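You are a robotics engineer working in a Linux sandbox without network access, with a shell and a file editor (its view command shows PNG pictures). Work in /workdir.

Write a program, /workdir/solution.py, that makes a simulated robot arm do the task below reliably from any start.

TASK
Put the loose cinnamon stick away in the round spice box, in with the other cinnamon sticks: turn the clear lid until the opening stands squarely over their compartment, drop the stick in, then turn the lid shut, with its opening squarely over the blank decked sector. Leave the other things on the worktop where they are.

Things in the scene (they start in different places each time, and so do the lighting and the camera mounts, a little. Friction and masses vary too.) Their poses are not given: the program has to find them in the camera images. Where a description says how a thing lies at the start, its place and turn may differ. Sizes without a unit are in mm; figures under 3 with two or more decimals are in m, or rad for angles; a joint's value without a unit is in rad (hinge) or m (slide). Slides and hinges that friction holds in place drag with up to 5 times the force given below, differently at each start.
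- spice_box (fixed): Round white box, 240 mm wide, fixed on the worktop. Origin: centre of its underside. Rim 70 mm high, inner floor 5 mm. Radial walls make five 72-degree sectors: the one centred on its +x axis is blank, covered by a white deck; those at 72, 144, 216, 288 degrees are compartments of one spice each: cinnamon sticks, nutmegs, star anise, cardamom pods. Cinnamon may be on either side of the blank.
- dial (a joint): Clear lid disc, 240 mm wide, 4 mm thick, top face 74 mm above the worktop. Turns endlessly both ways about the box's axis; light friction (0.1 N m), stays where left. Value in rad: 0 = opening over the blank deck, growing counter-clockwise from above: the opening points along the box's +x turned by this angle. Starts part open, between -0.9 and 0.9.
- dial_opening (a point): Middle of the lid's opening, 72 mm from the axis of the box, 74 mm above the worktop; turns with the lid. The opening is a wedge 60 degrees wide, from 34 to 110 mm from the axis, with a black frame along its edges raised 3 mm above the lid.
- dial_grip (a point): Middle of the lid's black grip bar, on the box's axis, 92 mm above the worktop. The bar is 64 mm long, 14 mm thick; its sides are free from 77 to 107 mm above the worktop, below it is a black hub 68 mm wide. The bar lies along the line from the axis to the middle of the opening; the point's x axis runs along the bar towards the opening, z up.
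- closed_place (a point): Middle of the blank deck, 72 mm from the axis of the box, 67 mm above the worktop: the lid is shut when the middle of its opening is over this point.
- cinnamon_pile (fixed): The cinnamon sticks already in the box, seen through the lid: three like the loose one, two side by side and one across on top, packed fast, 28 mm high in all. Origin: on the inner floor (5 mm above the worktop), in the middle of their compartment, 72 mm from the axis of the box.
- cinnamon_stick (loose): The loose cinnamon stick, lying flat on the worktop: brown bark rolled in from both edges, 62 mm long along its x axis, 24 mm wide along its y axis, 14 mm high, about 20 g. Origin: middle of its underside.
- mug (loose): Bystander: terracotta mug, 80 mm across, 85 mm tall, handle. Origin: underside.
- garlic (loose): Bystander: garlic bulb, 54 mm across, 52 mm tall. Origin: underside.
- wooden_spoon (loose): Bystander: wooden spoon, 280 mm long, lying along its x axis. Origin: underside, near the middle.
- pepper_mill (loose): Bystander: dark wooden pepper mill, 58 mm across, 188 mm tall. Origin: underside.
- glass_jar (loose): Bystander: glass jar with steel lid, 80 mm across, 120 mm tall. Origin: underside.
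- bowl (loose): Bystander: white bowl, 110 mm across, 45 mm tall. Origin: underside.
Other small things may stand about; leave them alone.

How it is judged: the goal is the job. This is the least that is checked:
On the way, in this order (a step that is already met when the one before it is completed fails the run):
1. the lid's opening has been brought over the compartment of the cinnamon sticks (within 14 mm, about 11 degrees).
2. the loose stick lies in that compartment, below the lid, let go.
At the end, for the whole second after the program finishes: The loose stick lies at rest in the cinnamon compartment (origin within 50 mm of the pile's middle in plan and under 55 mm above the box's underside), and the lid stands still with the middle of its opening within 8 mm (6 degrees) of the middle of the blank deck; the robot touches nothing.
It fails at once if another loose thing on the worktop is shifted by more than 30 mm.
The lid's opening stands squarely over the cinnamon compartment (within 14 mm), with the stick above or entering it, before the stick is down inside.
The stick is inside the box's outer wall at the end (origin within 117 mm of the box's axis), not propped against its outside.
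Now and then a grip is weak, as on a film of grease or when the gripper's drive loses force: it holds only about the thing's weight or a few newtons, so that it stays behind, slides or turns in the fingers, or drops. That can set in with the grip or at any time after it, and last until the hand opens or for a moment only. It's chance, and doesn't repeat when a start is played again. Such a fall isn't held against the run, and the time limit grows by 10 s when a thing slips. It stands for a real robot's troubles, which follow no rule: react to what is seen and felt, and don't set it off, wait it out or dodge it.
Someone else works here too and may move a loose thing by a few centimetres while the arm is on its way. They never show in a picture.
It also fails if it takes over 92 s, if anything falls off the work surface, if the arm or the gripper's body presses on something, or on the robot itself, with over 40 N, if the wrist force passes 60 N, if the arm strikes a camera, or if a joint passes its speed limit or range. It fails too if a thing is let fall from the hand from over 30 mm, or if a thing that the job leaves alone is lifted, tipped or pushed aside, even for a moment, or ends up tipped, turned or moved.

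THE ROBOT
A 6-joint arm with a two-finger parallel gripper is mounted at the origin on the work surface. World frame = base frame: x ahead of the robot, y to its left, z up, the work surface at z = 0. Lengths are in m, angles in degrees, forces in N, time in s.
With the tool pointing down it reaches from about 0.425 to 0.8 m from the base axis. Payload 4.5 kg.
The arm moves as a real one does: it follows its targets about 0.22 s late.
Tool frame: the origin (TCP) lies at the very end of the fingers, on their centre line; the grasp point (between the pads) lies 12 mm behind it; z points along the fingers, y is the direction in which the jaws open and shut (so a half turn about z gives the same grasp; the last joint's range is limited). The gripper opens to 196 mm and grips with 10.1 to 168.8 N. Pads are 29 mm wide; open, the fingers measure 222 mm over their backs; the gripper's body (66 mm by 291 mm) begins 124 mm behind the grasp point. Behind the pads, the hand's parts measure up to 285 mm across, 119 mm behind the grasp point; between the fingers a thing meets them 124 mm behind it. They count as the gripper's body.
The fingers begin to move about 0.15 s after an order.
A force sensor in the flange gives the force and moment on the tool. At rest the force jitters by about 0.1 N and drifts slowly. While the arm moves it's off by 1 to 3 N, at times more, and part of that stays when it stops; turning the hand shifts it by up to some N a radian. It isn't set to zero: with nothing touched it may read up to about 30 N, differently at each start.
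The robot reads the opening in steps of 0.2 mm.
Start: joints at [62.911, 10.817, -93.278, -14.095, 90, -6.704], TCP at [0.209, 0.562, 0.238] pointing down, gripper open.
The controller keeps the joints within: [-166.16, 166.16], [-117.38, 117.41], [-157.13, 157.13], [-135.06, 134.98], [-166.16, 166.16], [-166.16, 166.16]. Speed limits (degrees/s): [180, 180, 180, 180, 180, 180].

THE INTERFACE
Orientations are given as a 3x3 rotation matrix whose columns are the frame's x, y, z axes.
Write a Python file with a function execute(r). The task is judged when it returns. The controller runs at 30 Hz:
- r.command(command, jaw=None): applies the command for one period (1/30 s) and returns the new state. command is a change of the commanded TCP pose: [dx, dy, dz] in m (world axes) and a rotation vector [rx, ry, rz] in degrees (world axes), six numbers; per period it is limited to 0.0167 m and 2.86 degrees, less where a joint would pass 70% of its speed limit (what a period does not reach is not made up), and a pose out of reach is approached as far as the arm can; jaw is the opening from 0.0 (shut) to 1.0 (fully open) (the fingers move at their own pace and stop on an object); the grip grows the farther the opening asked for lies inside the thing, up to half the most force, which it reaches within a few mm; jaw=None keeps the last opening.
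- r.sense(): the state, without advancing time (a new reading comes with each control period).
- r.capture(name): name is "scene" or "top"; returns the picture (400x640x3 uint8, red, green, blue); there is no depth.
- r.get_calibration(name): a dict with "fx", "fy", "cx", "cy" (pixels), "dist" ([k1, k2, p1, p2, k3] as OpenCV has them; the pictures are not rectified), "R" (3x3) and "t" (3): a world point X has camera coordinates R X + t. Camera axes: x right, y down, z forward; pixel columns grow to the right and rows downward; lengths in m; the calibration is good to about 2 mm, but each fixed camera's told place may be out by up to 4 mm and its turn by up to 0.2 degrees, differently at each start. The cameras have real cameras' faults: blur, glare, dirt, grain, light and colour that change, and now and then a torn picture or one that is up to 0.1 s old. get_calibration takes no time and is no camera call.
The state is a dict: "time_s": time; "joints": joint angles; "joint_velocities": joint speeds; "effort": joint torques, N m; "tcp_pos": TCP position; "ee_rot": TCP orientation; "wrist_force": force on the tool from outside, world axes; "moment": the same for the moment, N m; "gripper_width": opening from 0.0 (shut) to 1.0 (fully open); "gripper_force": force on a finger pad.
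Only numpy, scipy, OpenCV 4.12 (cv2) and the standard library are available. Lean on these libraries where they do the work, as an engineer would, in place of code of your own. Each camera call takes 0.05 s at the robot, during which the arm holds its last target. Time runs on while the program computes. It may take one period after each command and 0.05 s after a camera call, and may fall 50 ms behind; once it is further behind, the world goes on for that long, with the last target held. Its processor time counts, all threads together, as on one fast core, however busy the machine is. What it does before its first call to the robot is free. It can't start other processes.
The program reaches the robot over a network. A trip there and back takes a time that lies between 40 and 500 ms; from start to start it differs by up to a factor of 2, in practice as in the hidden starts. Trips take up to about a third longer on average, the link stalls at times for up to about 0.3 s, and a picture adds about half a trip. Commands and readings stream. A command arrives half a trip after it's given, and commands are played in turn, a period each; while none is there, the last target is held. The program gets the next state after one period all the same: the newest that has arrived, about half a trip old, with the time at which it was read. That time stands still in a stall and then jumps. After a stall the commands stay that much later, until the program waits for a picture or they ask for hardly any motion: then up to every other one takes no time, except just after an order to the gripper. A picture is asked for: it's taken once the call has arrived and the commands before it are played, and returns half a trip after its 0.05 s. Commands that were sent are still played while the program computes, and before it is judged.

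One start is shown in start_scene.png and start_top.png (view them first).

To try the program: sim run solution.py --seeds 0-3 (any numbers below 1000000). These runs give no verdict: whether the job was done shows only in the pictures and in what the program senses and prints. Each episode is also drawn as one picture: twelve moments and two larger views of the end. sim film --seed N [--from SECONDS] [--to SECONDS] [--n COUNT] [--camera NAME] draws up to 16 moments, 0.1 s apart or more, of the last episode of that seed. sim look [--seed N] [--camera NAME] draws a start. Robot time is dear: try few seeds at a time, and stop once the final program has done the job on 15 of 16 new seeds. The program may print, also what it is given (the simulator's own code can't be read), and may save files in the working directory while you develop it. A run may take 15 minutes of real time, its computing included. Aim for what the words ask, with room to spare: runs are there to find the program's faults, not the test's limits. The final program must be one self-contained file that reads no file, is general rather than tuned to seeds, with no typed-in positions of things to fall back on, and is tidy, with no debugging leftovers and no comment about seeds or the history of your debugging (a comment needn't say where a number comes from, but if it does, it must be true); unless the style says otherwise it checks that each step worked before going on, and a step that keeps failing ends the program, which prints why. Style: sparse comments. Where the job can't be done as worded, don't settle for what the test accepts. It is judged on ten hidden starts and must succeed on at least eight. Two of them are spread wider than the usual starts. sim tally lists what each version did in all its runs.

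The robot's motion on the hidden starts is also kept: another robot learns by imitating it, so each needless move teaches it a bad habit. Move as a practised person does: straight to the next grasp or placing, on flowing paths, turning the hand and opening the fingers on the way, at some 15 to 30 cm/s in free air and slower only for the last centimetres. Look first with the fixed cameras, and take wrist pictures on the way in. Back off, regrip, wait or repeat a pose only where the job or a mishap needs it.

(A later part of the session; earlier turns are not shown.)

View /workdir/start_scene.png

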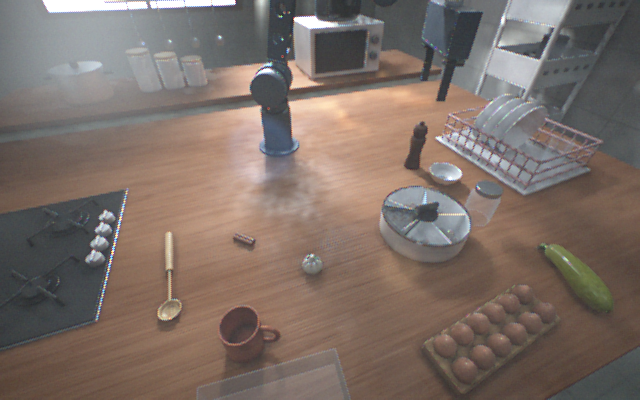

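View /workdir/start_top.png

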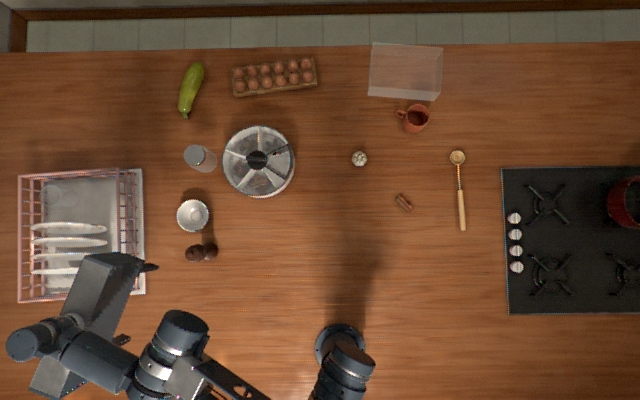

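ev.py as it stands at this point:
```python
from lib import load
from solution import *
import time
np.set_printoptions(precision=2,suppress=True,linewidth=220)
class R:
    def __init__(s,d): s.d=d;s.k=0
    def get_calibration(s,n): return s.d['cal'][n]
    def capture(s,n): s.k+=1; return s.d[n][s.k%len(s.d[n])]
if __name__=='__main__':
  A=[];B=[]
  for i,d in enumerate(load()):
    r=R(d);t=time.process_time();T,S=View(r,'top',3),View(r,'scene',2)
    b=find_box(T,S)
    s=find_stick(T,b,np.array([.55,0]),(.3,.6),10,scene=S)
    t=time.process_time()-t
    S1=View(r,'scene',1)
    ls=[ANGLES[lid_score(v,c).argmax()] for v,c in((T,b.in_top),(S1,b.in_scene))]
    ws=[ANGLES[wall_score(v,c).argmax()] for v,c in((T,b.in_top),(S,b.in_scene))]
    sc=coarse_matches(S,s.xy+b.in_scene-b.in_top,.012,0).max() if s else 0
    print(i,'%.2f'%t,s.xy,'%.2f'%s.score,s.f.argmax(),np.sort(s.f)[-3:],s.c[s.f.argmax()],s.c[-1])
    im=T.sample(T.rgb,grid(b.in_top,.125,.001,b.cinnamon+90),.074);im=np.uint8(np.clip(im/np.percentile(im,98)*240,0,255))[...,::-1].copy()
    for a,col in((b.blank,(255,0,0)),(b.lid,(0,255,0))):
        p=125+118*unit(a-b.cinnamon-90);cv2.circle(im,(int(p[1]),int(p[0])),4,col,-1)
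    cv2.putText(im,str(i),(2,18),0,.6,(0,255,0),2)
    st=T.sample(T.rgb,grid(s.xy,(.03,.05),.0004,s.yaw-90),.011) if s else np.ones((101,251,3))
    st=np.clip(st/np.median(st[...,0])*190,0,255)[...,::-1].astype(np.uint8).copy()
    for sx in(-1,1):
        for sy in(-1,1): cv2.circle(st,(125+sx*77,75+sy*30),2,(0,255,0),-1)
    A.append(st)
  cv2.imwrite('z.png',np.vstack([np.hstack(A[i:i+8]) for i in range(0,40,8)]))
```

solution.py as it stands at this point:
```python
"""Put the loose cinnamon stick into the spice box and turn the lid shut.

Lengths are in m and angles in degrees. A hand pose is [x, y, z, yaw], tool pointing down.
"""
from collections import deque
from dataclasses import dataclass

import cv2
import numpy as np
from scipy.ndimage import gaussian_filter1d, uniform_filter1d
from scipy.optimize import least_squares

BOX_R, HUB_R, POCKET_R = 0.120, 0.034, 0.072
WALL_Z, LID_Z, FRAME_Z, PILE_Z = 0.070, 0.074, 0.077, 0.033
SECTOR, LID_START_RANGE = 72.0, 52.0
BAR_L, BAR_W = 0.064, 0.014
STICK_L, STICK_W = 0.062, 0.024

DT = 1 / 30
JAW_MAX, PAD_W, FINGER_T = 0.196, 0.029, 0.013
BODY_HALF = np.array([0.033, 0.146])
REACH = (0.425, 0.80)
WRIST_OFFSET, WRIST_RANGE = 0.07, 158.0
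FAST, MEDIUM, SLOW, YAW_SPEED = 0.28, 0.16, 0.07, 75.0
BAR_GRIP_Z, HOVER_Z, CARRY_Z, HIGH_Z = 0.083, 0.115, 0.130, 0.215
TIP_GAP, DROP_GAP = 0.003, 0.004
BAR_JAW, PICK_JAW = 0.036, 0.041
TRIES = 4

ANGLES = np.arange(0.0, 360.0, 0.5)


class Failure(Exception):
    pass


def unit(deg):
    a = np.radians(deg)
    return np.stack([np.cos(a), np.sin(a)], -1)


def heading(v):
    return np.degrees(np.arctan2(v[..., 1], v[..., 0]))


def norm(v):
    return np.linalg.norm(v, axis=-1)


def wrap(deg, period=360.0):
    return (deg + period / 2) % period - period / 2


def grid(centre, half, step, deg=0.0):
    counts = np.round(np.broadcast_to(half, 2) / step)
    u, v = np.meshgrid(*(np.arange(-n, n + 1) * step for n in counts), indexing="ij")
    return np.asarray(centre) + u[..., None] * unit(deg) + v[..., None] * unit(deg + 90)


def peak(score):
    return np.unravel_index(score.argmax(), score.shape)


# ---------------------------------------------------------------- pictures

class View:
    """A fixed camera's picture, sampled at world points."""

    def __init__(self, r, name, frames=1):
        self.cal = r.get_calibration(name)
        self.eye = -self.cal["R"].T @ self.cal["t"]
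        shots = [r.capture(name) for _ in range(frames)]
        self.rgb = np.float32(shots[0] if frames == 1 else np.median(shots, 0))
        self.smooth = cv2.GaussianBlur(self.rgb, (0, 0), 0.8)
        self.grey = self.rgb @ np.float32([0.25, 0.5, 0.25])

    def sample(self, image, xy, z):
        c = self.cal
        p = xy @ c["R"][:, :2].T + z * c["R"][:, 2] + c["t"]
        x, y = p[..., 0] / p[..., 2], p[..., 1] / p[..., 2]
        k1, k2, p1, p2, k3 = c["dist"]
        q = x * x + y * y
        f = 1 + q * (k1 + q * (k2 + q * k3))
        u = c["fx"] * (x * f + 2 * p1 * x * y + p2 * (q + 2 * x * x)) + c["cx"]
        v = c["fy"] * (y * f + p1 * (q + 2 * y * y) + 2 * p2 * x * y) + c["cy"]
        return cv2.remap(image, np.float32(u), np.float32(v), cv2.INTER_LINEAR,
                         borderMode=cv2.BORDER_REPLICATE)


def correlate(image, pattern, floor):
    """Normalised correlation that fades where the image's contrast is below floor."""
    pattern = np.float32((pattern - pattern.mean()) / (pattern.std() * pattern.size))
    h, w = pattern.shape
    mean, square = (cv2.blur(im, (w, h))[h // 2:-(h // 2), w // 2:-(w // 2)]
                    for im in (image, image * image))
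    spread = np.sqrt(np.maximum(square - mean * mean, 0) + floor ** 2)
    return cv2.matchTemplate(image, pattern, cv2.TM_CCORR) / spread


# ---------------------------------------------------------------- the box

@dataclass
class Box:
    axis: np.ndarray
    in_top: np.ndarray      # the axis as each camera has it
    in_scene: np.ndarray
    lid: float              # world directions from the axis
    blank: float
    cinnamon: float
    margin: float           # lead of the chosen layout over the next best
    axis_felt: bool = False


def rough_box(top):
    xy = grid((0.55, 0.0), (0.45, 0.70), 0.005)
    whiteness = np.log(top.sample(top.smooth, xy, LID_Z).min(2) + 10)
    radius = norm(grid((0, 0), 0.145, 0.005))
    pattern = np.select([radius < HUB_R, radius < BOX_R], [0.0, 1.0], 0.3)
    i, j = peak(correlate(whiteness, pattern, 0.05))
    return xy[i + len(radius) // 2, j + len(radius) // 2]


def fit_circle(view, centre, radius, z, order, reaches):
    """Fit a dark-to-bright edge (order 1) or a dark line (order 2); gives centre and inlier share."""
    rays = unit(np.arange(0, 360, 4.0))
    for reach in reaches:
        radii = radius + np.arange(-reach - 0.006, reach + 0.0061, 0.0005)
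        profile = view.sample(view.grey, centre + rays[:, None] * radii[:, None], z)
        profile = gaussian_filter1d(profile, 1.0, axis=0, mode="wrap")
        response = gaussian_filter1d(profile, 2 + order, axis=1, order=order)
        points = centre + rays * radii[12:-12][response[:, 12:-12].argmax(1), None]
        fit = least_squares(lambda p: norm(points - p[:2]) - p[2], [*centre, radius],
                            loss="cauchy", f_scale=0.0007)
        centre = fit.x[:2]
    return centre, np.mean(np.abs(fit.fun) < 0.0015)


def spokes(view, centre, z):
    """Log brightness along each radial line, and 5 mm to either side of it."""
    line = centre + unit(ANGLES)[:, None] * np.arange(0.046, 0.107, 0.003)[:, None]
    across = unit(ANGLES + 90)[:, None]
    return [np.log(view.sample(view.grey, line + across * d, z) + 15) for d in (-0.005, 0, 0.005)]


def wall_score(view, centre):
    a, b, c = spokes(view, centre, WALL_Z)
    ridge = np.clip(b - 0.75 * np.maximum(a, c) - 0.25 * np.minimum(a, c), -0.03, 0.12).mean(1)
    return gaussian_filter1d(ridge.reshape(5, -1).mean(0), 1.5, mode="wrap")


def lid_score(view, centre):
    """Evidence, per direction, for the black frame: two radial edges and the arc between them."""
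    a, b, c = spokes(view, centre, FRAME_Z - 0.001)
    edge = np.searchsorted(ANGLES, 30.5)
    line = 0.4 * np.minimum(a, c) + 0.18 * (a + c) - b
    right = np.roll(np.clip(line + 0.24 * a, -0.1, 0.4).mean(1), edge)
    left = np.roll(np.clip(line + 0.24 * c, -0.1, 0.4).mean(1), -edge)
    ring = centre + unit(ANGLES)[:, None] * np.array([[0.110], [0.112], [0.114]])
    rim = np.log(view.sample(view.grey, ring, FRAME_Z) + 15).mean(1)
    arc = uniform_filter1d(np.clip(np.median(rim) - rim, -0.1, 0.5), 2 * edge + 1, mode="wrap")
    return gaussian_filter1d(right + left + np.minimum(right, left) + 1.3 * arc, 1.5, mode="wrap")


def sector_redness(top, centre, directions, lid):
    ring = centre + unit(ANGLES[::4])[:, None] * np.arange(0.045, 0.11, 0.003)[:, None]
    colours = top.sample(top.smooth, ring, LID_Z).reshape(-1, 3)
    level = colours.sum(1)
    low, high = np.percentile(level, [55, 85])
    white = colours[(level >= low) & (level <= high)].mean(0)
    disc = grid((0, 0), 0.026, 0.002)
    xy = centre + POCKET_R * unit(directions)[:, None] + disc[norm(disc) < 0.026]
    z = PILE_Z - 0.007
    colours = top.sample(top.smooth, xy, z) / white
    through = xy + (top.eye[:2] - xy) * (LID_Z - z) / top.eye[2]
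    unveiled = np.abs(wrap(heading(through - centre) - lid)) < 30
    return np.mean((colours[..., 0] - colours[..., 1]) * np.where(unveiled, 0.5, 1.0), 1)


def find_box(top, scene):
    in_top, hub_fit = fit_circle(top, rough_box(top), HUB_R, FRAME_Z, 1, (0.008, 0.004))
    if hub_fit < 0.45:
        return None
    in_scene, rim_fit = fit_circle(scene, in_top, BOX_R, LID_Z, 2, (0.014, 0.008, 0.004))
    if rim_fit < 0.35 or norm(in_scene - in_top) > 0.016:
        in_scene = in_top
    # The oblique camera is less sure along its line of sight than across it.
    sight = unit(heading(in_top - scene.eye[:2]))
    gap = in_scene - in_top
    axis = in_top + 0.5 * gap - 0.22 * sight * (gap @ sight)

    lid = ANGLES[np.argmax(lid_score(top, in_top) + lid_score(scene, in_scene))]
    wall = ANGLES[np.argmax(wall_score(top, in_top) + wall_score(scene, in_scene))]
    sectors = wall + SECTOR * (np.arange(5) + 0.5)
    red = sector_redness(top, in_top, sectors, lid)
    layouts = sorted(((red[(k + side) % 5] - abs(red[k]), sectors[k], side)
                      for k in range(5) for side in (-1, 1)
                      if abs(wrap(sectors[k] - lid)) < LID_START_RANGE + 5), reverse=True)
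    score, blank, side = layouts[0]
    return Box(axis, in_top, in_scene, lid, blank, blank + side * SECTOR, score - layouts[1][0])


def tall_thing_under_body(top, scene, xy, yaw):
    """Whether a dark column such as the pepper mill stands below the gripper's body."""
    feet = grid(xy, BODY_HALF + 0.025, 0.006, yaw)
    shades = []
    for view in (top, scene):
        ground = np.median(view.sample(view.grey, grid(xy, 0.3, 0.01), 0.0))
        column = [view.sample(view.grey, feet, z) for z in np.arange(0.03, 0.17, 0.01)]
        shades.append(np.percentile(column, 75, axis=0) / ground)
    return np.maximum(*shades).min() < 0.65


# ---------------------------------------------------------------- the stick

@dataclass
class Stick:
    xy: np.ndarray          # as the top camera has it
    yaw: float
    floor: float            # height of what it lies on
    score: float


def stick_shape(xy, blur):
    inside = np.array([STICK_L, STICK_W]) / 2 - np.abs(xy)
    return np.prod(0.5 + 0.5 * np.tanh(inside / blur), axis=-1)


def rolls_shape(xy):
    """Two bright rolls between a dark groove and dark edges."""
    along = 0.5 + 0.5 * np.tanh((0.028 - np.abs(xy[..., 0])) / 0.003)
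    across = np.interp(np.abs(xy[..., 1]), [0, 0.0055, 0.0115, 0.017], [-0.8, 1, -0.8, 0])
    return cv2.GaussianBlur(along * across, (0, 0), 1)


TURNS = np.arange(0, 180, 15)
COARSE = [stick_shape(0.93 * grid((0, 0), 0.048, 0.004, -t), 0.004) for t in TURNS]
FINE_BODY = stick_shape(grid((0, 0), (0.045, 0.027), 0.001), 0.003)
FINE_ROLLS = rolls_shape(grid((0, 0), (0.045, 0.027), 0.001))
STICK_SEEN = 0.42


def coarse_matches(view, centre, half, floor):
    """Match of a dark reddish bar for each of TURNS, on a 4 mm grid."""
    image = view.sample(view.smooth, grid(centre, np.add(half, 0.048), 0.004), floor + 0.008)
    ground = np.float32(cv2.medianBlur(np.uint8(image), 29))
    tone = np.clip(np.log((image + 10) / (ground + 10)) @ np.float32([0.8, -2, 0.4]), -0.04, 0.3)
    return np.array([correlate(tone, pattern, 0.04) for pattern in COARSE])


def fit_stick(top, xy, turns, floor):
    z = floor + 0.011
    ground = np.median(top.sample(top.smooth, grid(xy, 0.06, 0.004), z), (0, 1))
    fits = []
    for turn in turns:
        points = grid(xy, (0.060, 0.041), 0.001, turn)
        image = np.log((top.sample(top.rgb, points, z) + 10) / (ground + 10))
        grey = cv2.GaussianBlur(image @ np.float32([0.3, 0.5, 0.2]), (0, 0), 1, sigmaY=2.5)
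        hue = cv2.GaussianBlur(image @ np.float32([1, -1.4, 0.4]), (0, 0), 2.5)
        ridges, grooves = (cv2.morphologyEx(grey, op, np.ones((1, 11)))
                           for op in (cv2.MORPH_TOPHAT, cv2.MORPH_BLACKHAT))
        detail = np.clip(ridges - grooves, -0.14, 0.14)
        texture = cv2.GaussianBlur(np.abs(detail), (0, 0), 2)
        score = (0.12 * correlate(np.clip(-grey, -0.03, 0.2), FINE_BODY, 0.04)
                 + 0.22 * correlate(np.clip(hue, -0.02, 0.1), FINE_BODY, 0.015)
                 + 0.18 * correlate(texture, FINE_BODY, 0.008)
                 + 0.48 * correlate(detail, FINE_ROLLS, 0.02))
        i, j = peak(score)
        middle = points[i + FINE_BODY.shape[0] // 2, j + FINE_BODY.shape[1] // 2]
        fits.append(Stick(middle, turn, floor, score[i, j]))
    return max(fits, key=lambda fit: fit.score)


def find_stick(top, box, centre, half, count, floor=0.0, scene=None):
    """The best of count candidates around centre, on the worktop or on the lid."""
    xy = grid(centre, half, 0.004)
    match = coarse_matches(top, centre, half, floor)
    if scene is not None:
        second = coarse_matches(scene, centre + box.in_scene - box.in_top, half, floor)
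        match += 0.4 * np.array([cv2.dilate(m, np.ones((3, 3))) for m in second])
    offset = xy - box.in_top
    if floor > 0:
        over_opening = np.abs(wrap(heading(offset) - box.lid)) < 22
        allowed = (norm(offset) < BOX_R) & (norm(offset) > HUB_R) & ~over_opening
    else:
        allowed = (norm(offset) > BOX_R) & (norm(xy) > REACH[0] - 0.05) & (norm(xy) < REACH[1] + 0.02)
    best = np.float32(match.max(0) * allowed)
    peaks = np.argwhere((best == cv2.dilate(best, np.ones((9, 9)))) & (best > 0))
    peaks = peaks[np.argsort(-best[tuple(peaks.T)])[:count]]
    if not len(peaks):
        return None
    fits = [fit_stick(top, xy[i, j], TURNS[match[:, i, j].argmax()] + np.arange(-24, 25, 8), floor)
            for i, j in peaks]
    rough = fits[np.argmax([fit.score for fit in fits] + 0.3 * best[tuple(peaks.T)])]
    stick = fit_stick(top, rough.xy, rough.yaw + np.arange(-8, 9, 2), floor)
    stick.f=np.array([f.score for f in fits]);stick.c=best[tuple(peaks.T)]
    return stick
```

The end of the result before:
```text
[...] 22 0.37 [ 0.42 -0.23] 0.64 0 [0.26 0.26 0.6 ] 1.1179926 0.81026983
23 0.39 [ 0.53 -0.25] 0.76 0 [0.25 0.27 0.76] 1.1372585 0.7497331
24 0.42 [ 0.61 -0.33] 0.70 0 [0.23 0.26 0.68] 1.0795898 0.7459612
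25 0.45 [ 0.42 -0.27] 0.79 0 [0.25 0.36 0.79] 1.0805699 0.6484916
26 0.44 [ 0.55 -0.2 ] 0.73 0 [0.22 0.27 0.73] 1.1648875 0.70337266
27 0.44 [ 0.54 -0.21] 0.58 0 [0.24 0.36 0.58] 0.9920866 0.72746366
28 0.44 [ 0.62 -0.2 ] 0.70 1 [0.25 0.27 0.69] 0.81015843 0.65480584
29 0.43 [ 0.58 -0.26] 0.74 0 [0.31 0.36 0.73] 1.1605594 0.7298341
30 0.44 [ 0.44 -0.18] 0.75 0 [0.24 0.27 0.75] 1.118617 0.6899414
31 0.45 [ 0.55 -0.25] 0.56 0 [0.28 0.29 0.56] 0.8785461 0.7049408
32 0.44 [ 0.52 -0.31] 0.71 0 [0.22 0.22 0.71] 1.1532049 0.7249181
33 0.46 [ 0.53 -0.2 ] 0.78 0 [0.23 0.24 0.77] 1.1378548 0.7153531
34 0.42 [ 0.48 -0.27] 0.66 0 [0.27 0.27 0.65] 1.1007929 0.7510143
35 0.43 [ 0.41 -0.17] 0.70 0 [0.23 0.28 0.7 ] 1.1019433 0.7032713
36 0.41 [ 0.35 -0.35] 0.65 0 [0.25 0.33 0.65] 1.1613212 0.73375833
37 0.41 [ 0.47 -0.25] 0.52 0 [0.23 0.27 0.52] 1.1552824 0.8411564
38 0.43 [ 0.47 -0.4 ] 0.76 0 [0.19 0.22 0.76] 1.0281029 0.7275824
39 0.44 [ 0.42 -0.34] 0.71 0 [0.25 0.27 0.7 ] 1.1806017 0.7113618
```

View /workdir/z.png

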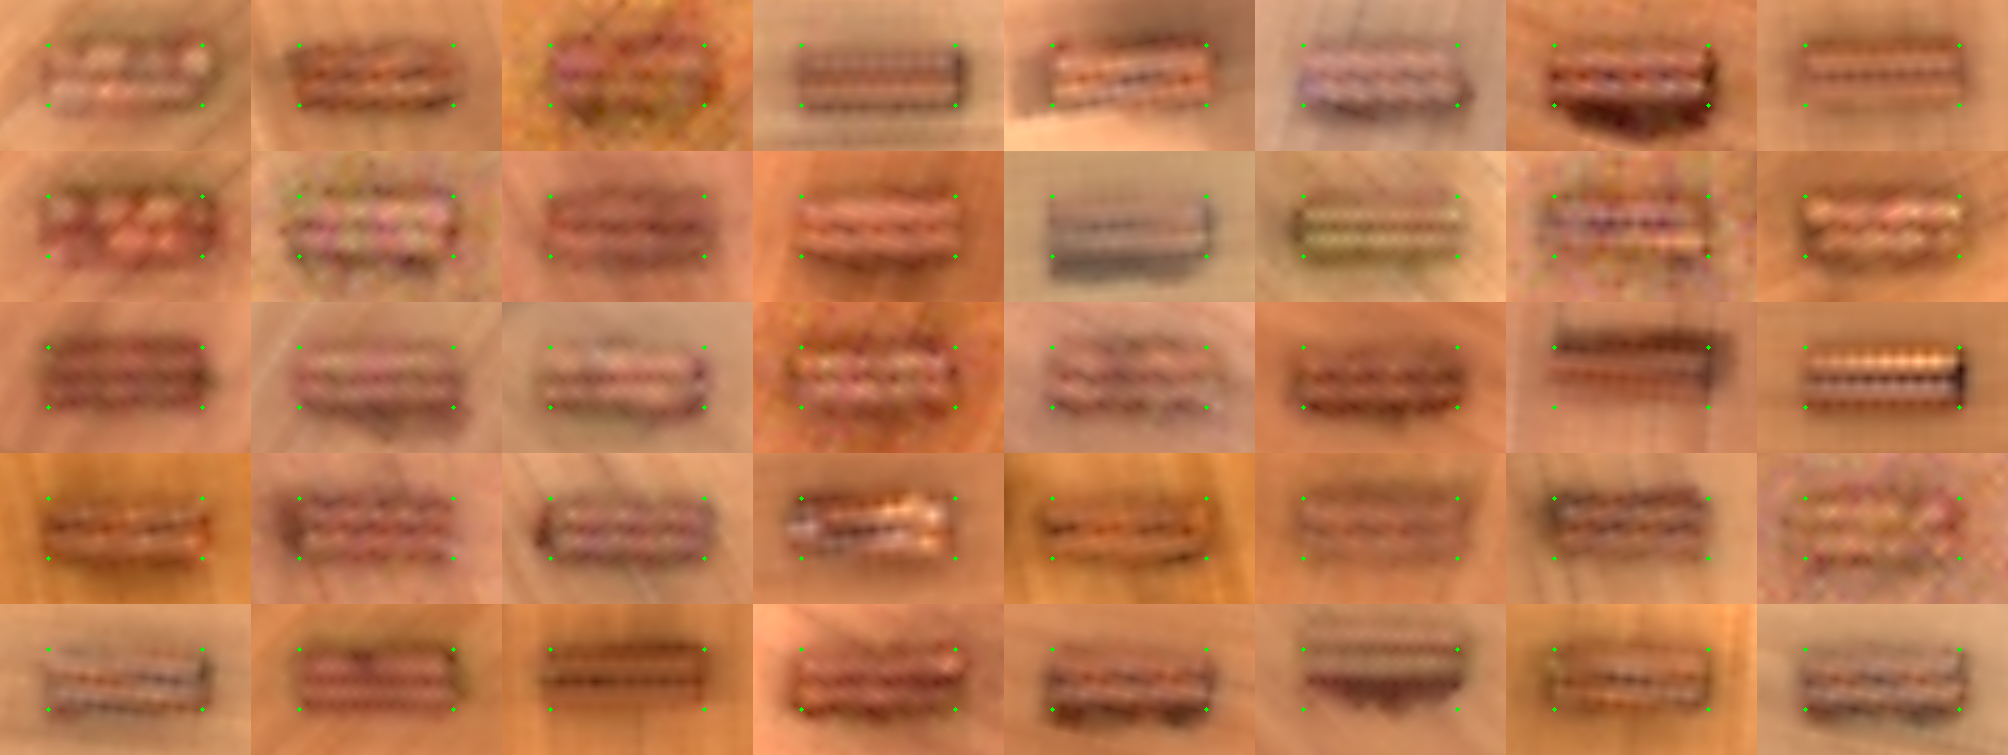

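```bash
cd /workdir; python3 - <<'E'
s=open('solution.py').read()
s=s.replace('0.12 * correlate','0.10 * correlate').replace('0.22 * correlate','0.17 * correlate').replace('0.18 * correlate','0.15 * correlate').replace('0.48 * correlate','0.58 * correlate')
s=s.replace('STICK_SEEN = 0.42','STICK_LIKELY, STICK_SURE = 0.44, 0.56').replace("BAR_JAW, PICK_JAW = 0.036, 0.041","BAR_JAW, DROP_JAW = 0.036, 0.031")
s=s.replace('"""The best of count candidates around centre, on the worktop or on the lid."""','"""The stick among up to count candidates around centre, on the worktop or on the lid."""')
s=s[:s.index('    peaks = peaks[np.argsort')]+'''    fits = []
    for i, j in peaks[np.argsort(-best[tuple(peaks.T)])[:count]]:
        turns = TURNS[match[:, i, j].argmax()] + np.arange(-24, 25, 8)
        fits.append(fit_stick(top, xy[i, j], turns, floor))
        if fits[-1].score > STICK_SURE:
            break
    if not fits:
        return None
    rough = max(fits, key=lambda fit: fit.score)
    stick = fit_stick(top, rough.xy, rough.yaw + np.arange(-8, 9, 2), floor)
    return stick if stick.score > STICK_LIKELY else None


def track_stick(before, after, box, stick):
    """How the stick has moved between two scene pictures: shift and turn, or None if unclear."""
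    centre, z = stick.xy + box.in_scene - box.in_top, stick.floor + 0.008
    if coarse_matches(before, centre, 0.012, stick.floor).max() < 0.5:
        return None

    def relief(view, points):
        tone = np.log(view.sample(view.smooth, points, z)[..., 1] + 10)
        return np.clip(tone - cv2.GaussianBlur(tone, (0, 0), 10), -0.5, 0.2)

    pattern = relief(before, grid(centre, 0.1, 0.002, stick.yaw))[50 - 22:50 + 23, 50 - 13:50 + 14]
    matches = []
    for turn in sorted(np.arange(-40, 41, 5), key=abs):
        points = grid(centre, (0.12, 0.102), 0.002, stick.yaw + turn)
        score = correlate(relief(after, points), pattern, 0.02)
        i, j = peak(score)
        matches.append((score[i, j], points[i + 22, j + 13] - centre, turn))
        if turn == 0 and score[i, j] > 0.85:
            break
    score, shift, turn = max(matches, key=lambda m: m[0])
    return (shift, turn) if score > 0.7 else None


def hidden_by_arm(before, after, stick):
    """Whether something grey has come in front of the stick's surroundings."""
    points = grid(stick.xy, (0.038, 0.02), 0.002, stick.yaw)
    was, now = (view.sample(view.smooth, points, stick.floor + 0.008) + 5 for view in (before, after))
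    warmth = np.median(np.log(was[..., 0] / was[..., 2]))
    return np.mean(np.log(now[..., 0] / now[..., 2]) < 0.25 * warmth) > 0.03


def finger_gaps(top, box, seen, stick):
    """Room to leave at the stick's right and left, shared with whatever stands there."""
    reach = np.arange(STICK_W / 2 + 0.004, 0.062, 0.001)
    along = np.arange(-0.018, 0.0181, 0.002)[:, None, None] * unit(stick.yaw)
    ground = np.median(top.sample(top.smooth, grid(stick.xy, 0.08, 0.004), 0.0), (0, 1))
    gaps = []
    for side in (-90, 90):
        points = stick.xy + along + reach[:, None] * unit(stick.yaw + side)
        offset = points - box.in_top
        if stick.floor > 0:
            blocked = ((np.abs(offset @ unit(box.lid)) < BAR_L / 2)
                       & (np.abs(offset @ unit(box.lid + 90)) < BAR_W / 2))
        else:
            image = np.log((top.sample(top.smooth, points, 0.015) + 10) / (ground + 10))
            blocked = (image[..., 2] > 0.35) | (image[..., 0] - image[..., 1] > 0.25)
            own = points - seen.xy
            blocked &= ((np.abs(own @ unit(seen.yaw)) > STICK_L / 2 + 0.012)
                        | (np.abs(own @ unit(seen.yaw + 90)) > STICK_W / 2 + 0.012))
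            blocked |= norm(offset) < BOX_R
        hits = reach[blocked.sum(0) >= 2]
        spare = (hits[0] if len(hits) else np.inf) - STICK_W / 2 - FINGER_T
        if spare < 0.003:
            raise Failure("no room for a finger beside the stick")
        gaps.append(min(spare / 2, 0.015))
    return gaps


# ---------------------------------------------------------------- the arm

class Arm:
    def __init__(self, r):
        self.r = r
        self.forces = deque(maxlen=9)
        self.read(r.sense())
        self.target = self.pose.copy()

    def read(self, state):
        rotation = np.asarray(state["ee_rot"])
        yaw = heading(rotation[:2, 0])
        expected = state["joints"][0] - state["joints"][5]
        self.pose = np.r_[state["tcp_pos"], expected + wrap(yaw - expected)]
        self.time = state["time_s"]
        self.width = state["gripper_width"] * JAW_MAX
        self.grip = state["gripper_force"]
        self.force = np.asarray(state["wrist_force"])
        self.forces.append(self.force)

    def bias(self):
        return np.median(self.forces, 0)

    def step(self, target=None, jaw=None):
        change = np.zeros(4) if target is None else target - self.target
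        self.target = self.target + change
        self.read(self.r.command([*change[:3], 0, 0, change[3]], None if jaw is None else jaw / JAW_MAX))

    def wait(self, done, jaw=None, timeout=1.5):
        for _ in range(round(timeout / DT)):
            self.step(jaw=jaw)
            if done():
                return True
        return False

    def arrived(self, within=0.002):
        return norm(self.pose[:3] - self.target[:3]) < within

    def move(self, legs, jaw=None, stop=None):
        """Flow through legs of (xy, z, yaw, speed); gives False if stop() ended the move."""
        points, times = [self.target], [0.0]
        for xy, z, yaw, speed in legs:
            point = np.r_[xy, z, yaw]
            change = point - points[-1]
            times.append(times[-1] + max(norm(change[:3]) / speed, abs(change[3]) / YAW_SPEED, 1e-3))
            points.append(point)
        points = np.array(points)
        window = np.hanning(13)[1:-1]
        clock = np.arange(1 - len(window), times[-1] / DT + len(window)) * DT
        path = np.stack([np.interp(clock, times, column) for column in points.T], 1)
        nearest = min(REACH[0] + 0.01, norm(points[:, :2]).min())
        path[:, :2] *= np.maximum(nearest / norm(path[:, :2]), 1)[:, None]
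        path = np.stack([np.convolve(column, window / window.sum(), "valid") for column in path.T], 1)
        for target in path[1:]:
            self.step(target, jaw(target) if callable(jaw) else jaw)
            if stop and stop():
                return False
        return True

    def travel(self, xy, z, yaw):
        """Legs that rise clear of the box and its neighbours, then cross to above xy."""
        here, turn = self.target[:2], self.target[3]
        rise = [(here, CARRY_Z, turn, MEDIUM)] if self.target[2] < HOVER_Z - 0.005 else []
        return rise + [(xy, z, yaw, FAST)]

    def yaw_for(self, xy, direction, then=0.0):
        """The nearest hand yaw along direction that leaves the wrist room to turn on by then."""
        base = heading(xy) - np.degrees(np.arcsin(WRIST_OFFSET / norm(xy)))
        options = base + wrap(direction - base, 180) + np.array([-180, 0, 180])
        fitting = [y for y in options if max(abs(y - base), abs(y + then - base)) < WRIST_RANGE]
        return min(fitting, key=lambda y: abs(y - self.target[3]))


# ---------------------------------------------------------------- the job

class Job:
    def __init__(self, r):
        self.r = r
        for _ in range(TRIES):
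            self.top, self.scene = View(r, "top", 3), View(r, "scene", 2)
            self.box = find_box(self.top, self.scene)
            self.stick = self.box and self.search()
            if self.stick and self.box.margin > 0.015:
                break
        else:
            raise Failure("could not make out the " + ("cinnamon sticks" if self.box else "spice box"))
        self.seen = self.stick
        self.drop_xy_yaw = None
        self.arm = Arm(r)

    def search(self, floor=0.0):
        if floor > 0:
            return find_stick(self.top, self.box, self.box.in_top, 0.12, 6, floor)
        return find_stick(self.top, self.box, np.array([0.52, 0.0]), (0.32, 0.64), 30, scene=self.scene)

    def place_of(self, stick):
        """Where the stick is for the arm: the top camera's error is known from the lid's axis."""
        return stick.xy + self.box.axis - self.box.in_top

    # the lid

    def reach_bar(self, goal):
        arm, box = self.arm, self.box
        yaw = arm.yaw_for(box.axis, box.lid, wrap(goal - box.lid))
        away = arm.target[:2] - box.axis
        if arm.target[2] < FRAME_Z and norm(away) < BOX_R and abs(yaw - arm.target[3]) < 3:
            # From the opening, the fingers slide on along the bar.
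            legs = [(arm.target[:2], 0.097, yaw, MEDIUM), (box.axis, BAR_GRIP_Z + 0.002, yaw, 0.13)]
            arm.move(legs, lambda target: DROP_JAW)
            return
        if arm.target[2] > HIGH_Z and norm(away) > 0.15:
            share = 1 - 0.1 / (norm(away) + 0.1)
            legs = [(box.axis + 0.1 * away / norm(away), HIGH_Z,
                     arm.target[3] + share * (yaw - arm.target[3]), FAST),
                    (box.axis, CARRY_Z + 0.005, yaw, 0.22)]
        else:
            legs = arm.travel(box.axis, CARRY_Z, yaw)
        low = arm.target[2] < FRAME_Z
        arm.move(legs + [(box.axis, BAR_GRIP_Z, yaw, 0.11)],
                 lambda target: None if low and target[2] < BAR_GRIP_Z else BAR_JAW)

    def grip_bar(self):
        """Close on the bar, giving way sideways to whichever finger meets it first."""
        arm, box = self.arm, self.box
        across = unit(arm.target[3] + 90)
        bias = arm.bias()
        for _ in range(round(4 / DT)):
            slack = arm.width - BAR_W
            push = (arm.force - bias)[:2] @ across
            target = arm.target.copy()
            if abs(push) > 5:
                middle = arm.pose[:2] @ across + np.sign(push) * max(slack, 0) / 2
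                target[:2] += across * np.clip(middle - target[:2] @ across, -0.0015, 0.0015)
            lead = JAW_MAX if box.axis_felt else 0.004 + 0.6 * max(slack - 0.008, 0)
            arm.step(target, max(arm.width - lead, BAR_W - 0.003))
            if slack < 0.0006 and (arm.grip > 15 or abs(slack) < 0.0004 and arm.arrived(0.001)):
                return slack > -0.0015
        return False

    def twist(self, end):
        """Turn the gripped bar to hand yaw end; gives False if the grip gave way.

        The bar holds the hand on a line through the lid's axis, so the hand's
        readings locate that axis, and the hand is led around it.
        """
        arm, box = self.arm, self.box
        start, bias = arm.pose[3], arm.bias()
        weight = np.eye(2) / (0.0003 if box.axis_felt else 0.0025) ** 2
        moment = weight @ box.axis
        speed, ramp = 0.0, 160.0
        for _ in range(round(8 / DT)):
            if arm.width > BAR_W + 0.003 or norm(arm.force - bias) > 45:
                return False
            if arm.width < BAR_W + 0.0004:
                across = unit(arm.pose[3] + 90)
                sample = np.outer(across, across) / 0.0003 ** 2
                weight, moment = weight + sample, moment + sample @ arm.pose[:2]
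                box.axis = np.linalg.solve(weight, moment)
            turned, left = abs(arm.pose[3] - start), end - arm.target[3]
            box.axis_felt |= turned > 15
            if abs(arm.pose[3] - end) < 0.7 and abs(left) < 1e-6:
                return True
            lead = 40 if box.axis_felt else 11 + 2 * turned
            room = max(lead - abs(arm.target[3] - arm.pose[3]), 0)
            speed = min(speed + ramp * DT, YAW_SPEED, np.sqrt(2 * ramp * abs(left)), 8 * room)
            yaw = arm.target[3] + np.clip(left, -speed * DT, speed * DT)
            along = (arm.pose[:2] - box.axis) @ unit(arm.pose[3])
            shift = np.clip(box.axis + along * unit(yaw) - arm.target[:2], -0.001, 0.001)
            arm.step(np.r_[arm.target[:2] + shift, arm.target[2], yaw])
        return False

    def turn_lid(self, goal):
        arm, box = self.arm, self.box
        self.reach_bar(goal)
        for _ in range(TRIES):
            yaw, lid = arm.target[3], box.lid
            turn = wrap(goal - lid)
            if not self.grip_bar():
                print("no firm grip on the lid's bar")
            elif self.twist(yaw + turn):
                box.lid = goal
                arm.wait(lambda: arm.width > BAR_W + 0.002, BAR_JAW)
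                return
            else:
                print("the grip on the lid's bar gave way")
                arm.wait(lambda: abs(arm.pose[3] - arm.target[3]) < 0.7, timeout=0.8)
                box.lid = lid + arm.pose[3] - yaw - np.sign(turn) * bar_skew(arm.width)
            arm.wait(lambda: arm.width > BAR_JAW - 0.002, max(BAR_JAW, arm.width + 0.004))
            arm.move([(box.axis, BAR_GRIP_Z, yaw + box.lid - lid, SLOW)])
        raise Failure("could not turn the lid")

    def lid_stands_at(self, goal, scene):
        """Check the lid in a scene picture; a doubt is settled with both cameras."""
        box = self.box
        score = lid_score(scene, box.in_scene)
        near = np.abs(wrap(ANGLES - goal)) < 4
        if score[near].max() > 0.8 * score.max():
            return True
        score = (lid_score(View(self.r, "scene", 2), box.in_scene)
                 + lid_score(View(self.r, "top"), box.in_top))
        if score[near].max() > 0.7 * score.max():
            return True
        box.lid = ANGLES[score.argmax()]
        print("the lid stands %.0f degrees off" % wrap(box.lid - goal))
        return False

    # the stick

    def look_again(self, scene):
        """From above the stick's last place: where it lies now, or None if that is unclear."""
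        stick = self.stick
        moved = track_stick(self.scene, scene, self.box, self.seen)
        if moved:
            stick = Stick(self.seen.xy + moved[0], self.seen.yaw + moved[1], stick.floor, stick.score)
            if norm(moved[0]) < 0.003 and abs(moved[1]) <= 5:
                return self.seen
        top = View(self.r, "top", 2)
        found = find_stick(top, self.box, stick.xy, 0.012 if moved else 0.064, 4, stick.floor)
        if found and not hidden_by_arm(self.top, top, found):
            return found
        return stick if moved else None

    def look_from_aside(self):
        """Swing out of the top camera's way and search the worktop and the lid."""
        arm = self.arm
        bearing = max(min(heading(arm.target[:2]) - 25, -40), -75)
        xy = 0.55 * unit(bearing)
        arm.move(arm.travel(xy, HIGH_Z - 0.03, arm.yaw_for(xy, arm.target[3])))
        for _ in range(2):
            self.scene, self.top = View(self.r, "scene", 2), View(self.r, "top", 3)
            self.stick = self.seen = self.search() or self.search(LID_Z)
            if self.stick:
                return True
        return False

    def grasp_pose(self):
        stick = self.stick
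        right, left = finger_gaps(self.top, self.box, self.seen, stick)
        xy = self.place_of(stick) + (left - right) / 2 * unit(stick.yaw + 90)
        return xy, self.arm.yaw_for(xy, stick.yaw), STICK_W + left + right

    def hover(self):
        xy, yaw, jaw = self.grasp_pose()
        self.arm.move(self.arm.travel(xy, HOVER_Z + self.stick.floor, yaw),
                      lambda target: jaw if target[2] > 0.11 else None)

    def pick(self):
        """Take the stick; gives the opening that holds it, or None."""
        arm, floor = self.arm, self.stick.floor
        xy, yaw, jaw = self.grasp_pose()
        z = (FRAME_Z if floor > 0 else 0.0) + TIP_GAP
        legs = [(xy, z + 0.03, yaw, MEDIUM), (xy, z, yaw, SLOW)]
        if norm(xy - arm.target[:2]) > 0.004 or abs(yaw - arm.target[3]) > 8:
            legs = [(xy, HOVER_Z + floor - 0.012, yaw, 0.22)] + legs
        bias = arm.bias()

        def struck():
            return (arm.force - bias)[2] > 12

        if not arm.move(legs, jaw, struck) or not arm.wait(lambda: arm.arrived(0.006) or struck()) or struck():
            print("the fingers struck something beside the stick")
            return None
        arm.wait(lambda: arm.width < 0.011 or arm.grip > 15 and arm.width < STICK_W + 0.002, 0.009, 0.9)
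        if not 0.011 < arm.width < STICK_W + 0.006:
            print("the fingers missed the stick")
            return None
        return min(arm.width - 0.0015, STICK_W - 0.0005)

    def deliver(self, hold, across):
        """Carry the stick over and lower it onto the pile; gives "in", "lost" or "blocked"."""
        arm, box = self.arm, self.box
        xy = box.axis + (POCKET_R + 0.004 * across) * unit(box.cinnamon)
        yaw = arm.yaw_for(xy, box.cinnamon + 90 * across, 0 if across else wrap(box.blank - box.cinnamon))
        z = PILE_Z + DROP_GAP + arm.target[2] - self.stick.floor
        legs = arm.travel(xy, CARRY_Z, yaw) + [(xy, 0.095, yaw, 0.13), (xy, z, yaw, SLOW)]
        bias = arm.bias()

        def lost():
            return arm.width < hold + 0.0003 and arm.grip < 3

        def over_opening():
            return norm(arm.pose[:2] - xy) < 0.004

        def trouble():
            nonlocal bias
            if arm.pose[2] > 0.092 or not over_opening():
                bias = arm.bias()
                return lost()
            return lost() or (arm.force - bias)[2] > 8

        if arm.move(legs, hold, trouble):
            arm.wait(lambda: arm.arrived() or trouble())
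        if lost():
            print("the stick slipped out of the fingers")
            return "in" if over_opening() and arm.pose[2] < FRAME_Z else "lost"
        if arm.pose[2] > z + 0.012:
            print("the stick caught on its way in")
            return "blocked"
        if not arm.arrived():
            arm.step(np.r_[arm.target[:2], arm.pose[2], yaw])
        if not arm.wait(lambda: arm.width > DROP_JAW - 0.003, DROP_JAW):
            raise Failure("the fingers did not let go of the stick")
        return "in"

    def put_back(self, pose):
        arm = self.arm
        xy, z, yaw = pose[:2], pose[2], pose[3]
        arm.move(arm.travel(xy, CARRY_Z, yaw) + [(xy, z + 0.04, yaw, MEDIUM), (xy, z + 0.008, yaw, 0.04)])
        arm.wait(arm.arrived)
        arm.wait(lambda: arm.width > DROP_JAW, BAR_JAW)

    def stow_stick(self):
        arm, box = self.arm, self.box
        across = tall_thing_under_body(self.top, self.scene,
                                       box.axis + POCKET_R * unit(box.cinnamon), box.cinnamon)
        for _ in range(TRIES + 1):
            self.hover()
            scene = View(self.r, "scene")
            if not self.lid_stands_at(box.cinnamon, scene):
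                self.turn_lid(box.cinnamon)
                continue
            self.stick = self.look_again(scene)
            if self.stick is None:
                if not self.look_from_aside():
                    raise Failure("lost sight of the stick")
                self.arm.move(self.arm.travel(*self.above_stick()))
            hold = self.pick()
            if hold is None:
                arm.step(jaw=BAR_JAW)
                continue
            source = arm.target.copy()
            outcome = self.deliver(hold, across)
            if outcome == "in":
                return
            if outcome == "blocked":
                self.put_back(source)
            elif norm(arm.pose[:2] - source[:2]) > 0.03:
                over_box = norm(arm.pose[:2] - box.axis) < BOX_R
                if not self.look_from_aside():
                    if over_box:
                        return
                    raise Failure("lost sight of the stick")
        raise Failure("could not get the stick into the box")

    def above_stick(self):
        xy, yaw, _ = self.grasp_pose()
        return xy, HOVER_Z + self.stick.floor, yaw

    def run(self):
        arm, box = self.arm, self.box
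        self.turn_lid(box.cinnamon)
        self.stow_stick()
        for _ in range(TRIES):
            self.turn_lid(box.blank)
            arm.move([(arm.target[:2], 0.19, arm.target[3], 0.2)])
            if self.lid_stands_at(box.blank, View(self.r, "scene")):
                return
        raise Failure("the lid does not stay shut")


def bar_skew(width):
    """The angle at which the lid's bar holds the pads this far apart."""
    skews = np.radians(np.arange(0, 60))
    return np.degrees(np.interp(width, BAR_W / np.cos(skews) + PAD_W * np.tan(skews), skews))


def execute(r):
    try:
        Job(r).run()
        print("the stick is put away and the lid is shut")
    except Failure as failure:
        print("stopped:", failure)
'''
s=s.replace("        self.drop_xy_yaw = None\n","")
open('solution.py','w').write(s)
e=open('ev.py').read()
e=e.replace("s.f.argmax(),np.sort(s.f)[-3:],s.c[s.f.argmax()],s.c[-1])","np.array(finger_gaps(T,b,s,s))*1e3,track_stick(S,S1,b,s))").replace(",10,scene",",30,scene")
open('ev.py','w').write(e)
E
OMP_NUM_THREADS=1 python3 ev.py
cat > tail.py <<'E'

# ---- development logging
import pickle as _p, os as _o, time as _t
_execute=execute
class _Rec:
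    def __init__(s,r): s.r=r; s.log=[]; s.pics=[]; s.t=0; s.job=None
    def sense(s): return s.r.sense()
    def get_calibration(s,n): return s.r.get_calibration(n)
    def capture(s,n):
        im=s.r.capture(n); s.pics.append((s.t,n,im)); return im
    def command(s,c,jaw=None):
        st=s.r.command(c,jaw); s.t=st['time_s']; s.log.append((c,jaw,st)); return st
def _wrap(name):
    f=getattr(Job,name)
    def g(self,*a):
        n=len(self.r.log); out=f(self,*a); A=self.arm; L=self.r.log[n:]
        pk=max([norm(x[2]['wrist_force']-self.r.log[0][2]['wrist_force']) for x in L] or [0])
        if isinstance(out,Stick): o='stick d=%s dyaw=%.0f sc=%.2f'%((out.xy-self.seen.xy)*1e3,out.yaw-self.seen.yaw,out.score)
        else: o=out
        ex=' axis-top %s scene-top %s'%((self.box.axis-self.box.in_top)*1e3,(self.box.in_scene-self.box.in_top)*1e3) if name=='twist' else ''
        print('%5.1f %s -> %s F%.0f w%.1f%s'%(A.time,name,o,pk,A.width*1e3,ex)); return out
    setattr(Job,name,g)
for _n in('grip_bar','twist','look_again','look_from_aside','pick','deliver'): _wrap(_n)
def execute(r):
    np.set_printoptions(precision=1,suppress=True)
    R=_Rec(r)
    try: _execute(R)
    finally:
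        _o.makedirs('/workdir/runs',exist_ok=True);k=len(_o.listdir('/workdir/runs'));print('log',k)
        _p.dump((R.log,R.pics,{n:r.get_calibration(n) for n in('top','scene')}),open('/workdir/runs/%03d.pkl'%k,'wb'))
E
cat solution.py tail.py > dev.py; sim run dev.py --seeds 3-4
```

View /workdir/z.png

```text
0 0.17 [ 0.51 -0.17] 0.66 [15. 15.] (array([-0., -0.]), np.int64(0))
1 0.17 [ 0.48 -0.19] 0.70 [15. 15.] (array([0., 0.]), np.int64(0))
2 0.17 [ 0.61 -0.24] 0.66 [15. 15.] (array([0., 0.]), np.int64(0))
3 0.17 [ 0.51 -0.36] 0.62 [15. 15.] (array([0., 0.]), np.int64(0))
4 0.24 [ 0.58 -0.1 ] 0.66 [15. 15.] (array([0., 0.]), np.int64(0))
5 0.16 [ 0.48 -0.25] 0.77 [15. 15.] (array([0., 0.]), np.int64(0))
6 0.17 [ 0.54 -0.36] 0.67 [15. 15.] (array([0., 0.]), np.int64(0))
7 0.16 [ 0.59 -0.34] 0.76 [15. 15.] (array([0., 0.]), np.int64(0))
8 0.17 [ 0.38 -0.26] 0.58 [15. 15.] (array([0., 0.]), np.int64(0))
9 0.17 [ 0.44 -0.26] 0.63 [15. 15.] (array([0., 0.]), np.int64(0))
10 0.16 [ 0.46 -0.14] 0.71 [15. 15.] (array([0., 0.]), np.int64(0))
11 0.16 [ 0.61 -0.09] 0.66 [15. 15.] (array([0., 0.]), np.int64(0))
12 0.15 [ 0.46 -0.35] 0.60 [15. 15.] (array([0., 0.]), np.int64(0))
13 0.15 [ 0.44 -0.16] 0.68 [15. 15.] (array([0., 0.]), np.int64(0))
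14 0.17 [ 0.58 -0.26] 0.73 [15. 15.] None
15 0.16 [ 0.58 -0.1 ] 0.67 [ 9.5 15. ] (array([0., 0.]), np.int64(0))
16 0.15 [ 0.57 -0.35] 0.74 [15. 15.] (array([0., 0.]), np.int64(0))
17 0.15 [ 0.64 -0.21] 0.73 [15. 15.] (array([0., 0.]), np.int64(0))
18 0.16 [ 0.39 -0.32] 0.70 [15. 15.] (array([0., 0.]), np.int64(0))
19 0.24 [ 0.54 -0.35] 0.61 [15. 15.] (array([0., 0.]), np.int64(0))
20 0.15 [ 0.4 -0.2] 0.77 [15. 15.] (array([0., 0.]), np.int64(0))
21 0.16 [ 0.4  -0.35] 0.66 [15. 15.] None
22 0.15 [ 0.42 -0.23] 0.63 [15. 15.] (array([0., 0.]), np.int64(0))
23 0.16 [ 0.53 -0.25] 0.78 [15. 15.] (array([0., 0.]), np.int64(0))
24 0.16 [ 0.61 -0.33] 0.69 [15. 15.] (array([0., 0.]), np.int64(0))
25 0.17 [ 0.42 -0.27] 0.79 [15. 15.] (array([0., 0.]), np.int64(0))
26 0.16 [ 0.55 -0.2 ] 0.73 [15. 15.] (array([0., 0.]), np.int64(0))
27 0.16 [ 0.54 -0.21] 0.59 [15. 15.] (array([0., 0.]), np.int64(0))
28 0.19 [ 0.62 -0.2 ] 0.69 [ 8.5 15. ] None
29 0.16 [ 0.58 -0.26] 0.74 [15. 15.] (array([0., 0.]), np.int64(0))
30 0.16 [ 0.44 -0.18] 0.74 [15. 15.] (array([0., 0.]), np.int64(0))
31 0.16 [ 0.55 -0.26] 0.60 [15. 15.] (array([0., 0.]), np.int64(0))
32 0.16 [ 0.52 -0.31] 0.72 [15. 15.] (array([0., 0.]), np.int64(0))
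33 0.16 [ 0.53 -0.2 ] 0.77 [15. 15.] (array([0., 0.]), np.int64(0))
34 0.15 [ 0.48 -0.27] 0.64 [15. 15.] (array([0., 0.]), np.int64(0))
35 0.15 [ 0.41 -0.17] 0.70 [15. 15.] (array([0., 0.]), np.int64(0))
36 0.16 [ 0.35 -0.35] 0.65 [15. 15.] (array([0., 0.]), np.int64(0))
37 0.91 [ 0.46 -0.26] 0.53 [15. 15.] (array([0., 0.]), np.int64(0))
38 0.16 [ 0.47 -0.4 ] 0.76 [15. 15.] (array([0., 0.]), np.int64(0))
39 0.16 [ 0.42 -0.34] 0.71 [15. 15.] (array([0., 0.]), np.int64(0))
seed 3: ran (23.92 s, 0.09 s of it while the program computed)
  peaks (forces smoothed over 0.04 s; joint_speed as a share of its limit): {'wrist_N': 27.37, 'joint_speed': 0.41}; upsets: ['cinnamon_stick was moved 25 mm at 8.9 s']
  printed:
      5.6 grip_bar -> True F29 w13.7
      6.9 twist -> True F27 w13.7 axis-top [0.5 1.6] scene-top [ 2.4 -0.6]
      9.8 look_again -> stick d=[-13.  24.] dyaw=0 sc=0.73 F0 w54.0
     12.5 pick -> 0.02187636641221374 F2 w23.4
     17.6 deliver -> in F4 w29.3
     19.3 grip_bar -> True F7 w13.7
     21.1 twist -> True F15 w13.7 axis-top [0.6 1.8] scene-top [ 2.4 -0.6]
    the stick is put away and the lid is shut
    log 1
seed 4: ran (21.82 s, 0.09 s of it while the program computed)
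  peaks (forces smoothed over 0.04 s; joint_speed as a share of its limit): {'wrist_N': 34.49, 'joint_speed': 0.41}
  printed:
      5.4 grip_bar -> True F32 w14.5
      6.8 twist -> True F8 w13.7 axis-top [2.3 0.9] scene-top [-4.   3.3]
      9.3 look_again -> stick d=[0. 0.] dyaw=0 sc=0.71 F0 w54.0
     11.3 pick -> 0.02206189312977099 F6 w23.6
     15.7 deliver -> in F6 w28.0
     17.4 grip_bar -> True F5 w13.7
     19.2 twist -> True F35 w13.7 axis-top [2.4 0.8] scene-top [-4.   3.3]
    the stick is put away and the lid is shut
    log 0
seed 3 drawn, picture: /workdir/pics/film_43_3.png
seed 4 drawn, picture: /workdir/pics/film_43_4.png
2 run
```

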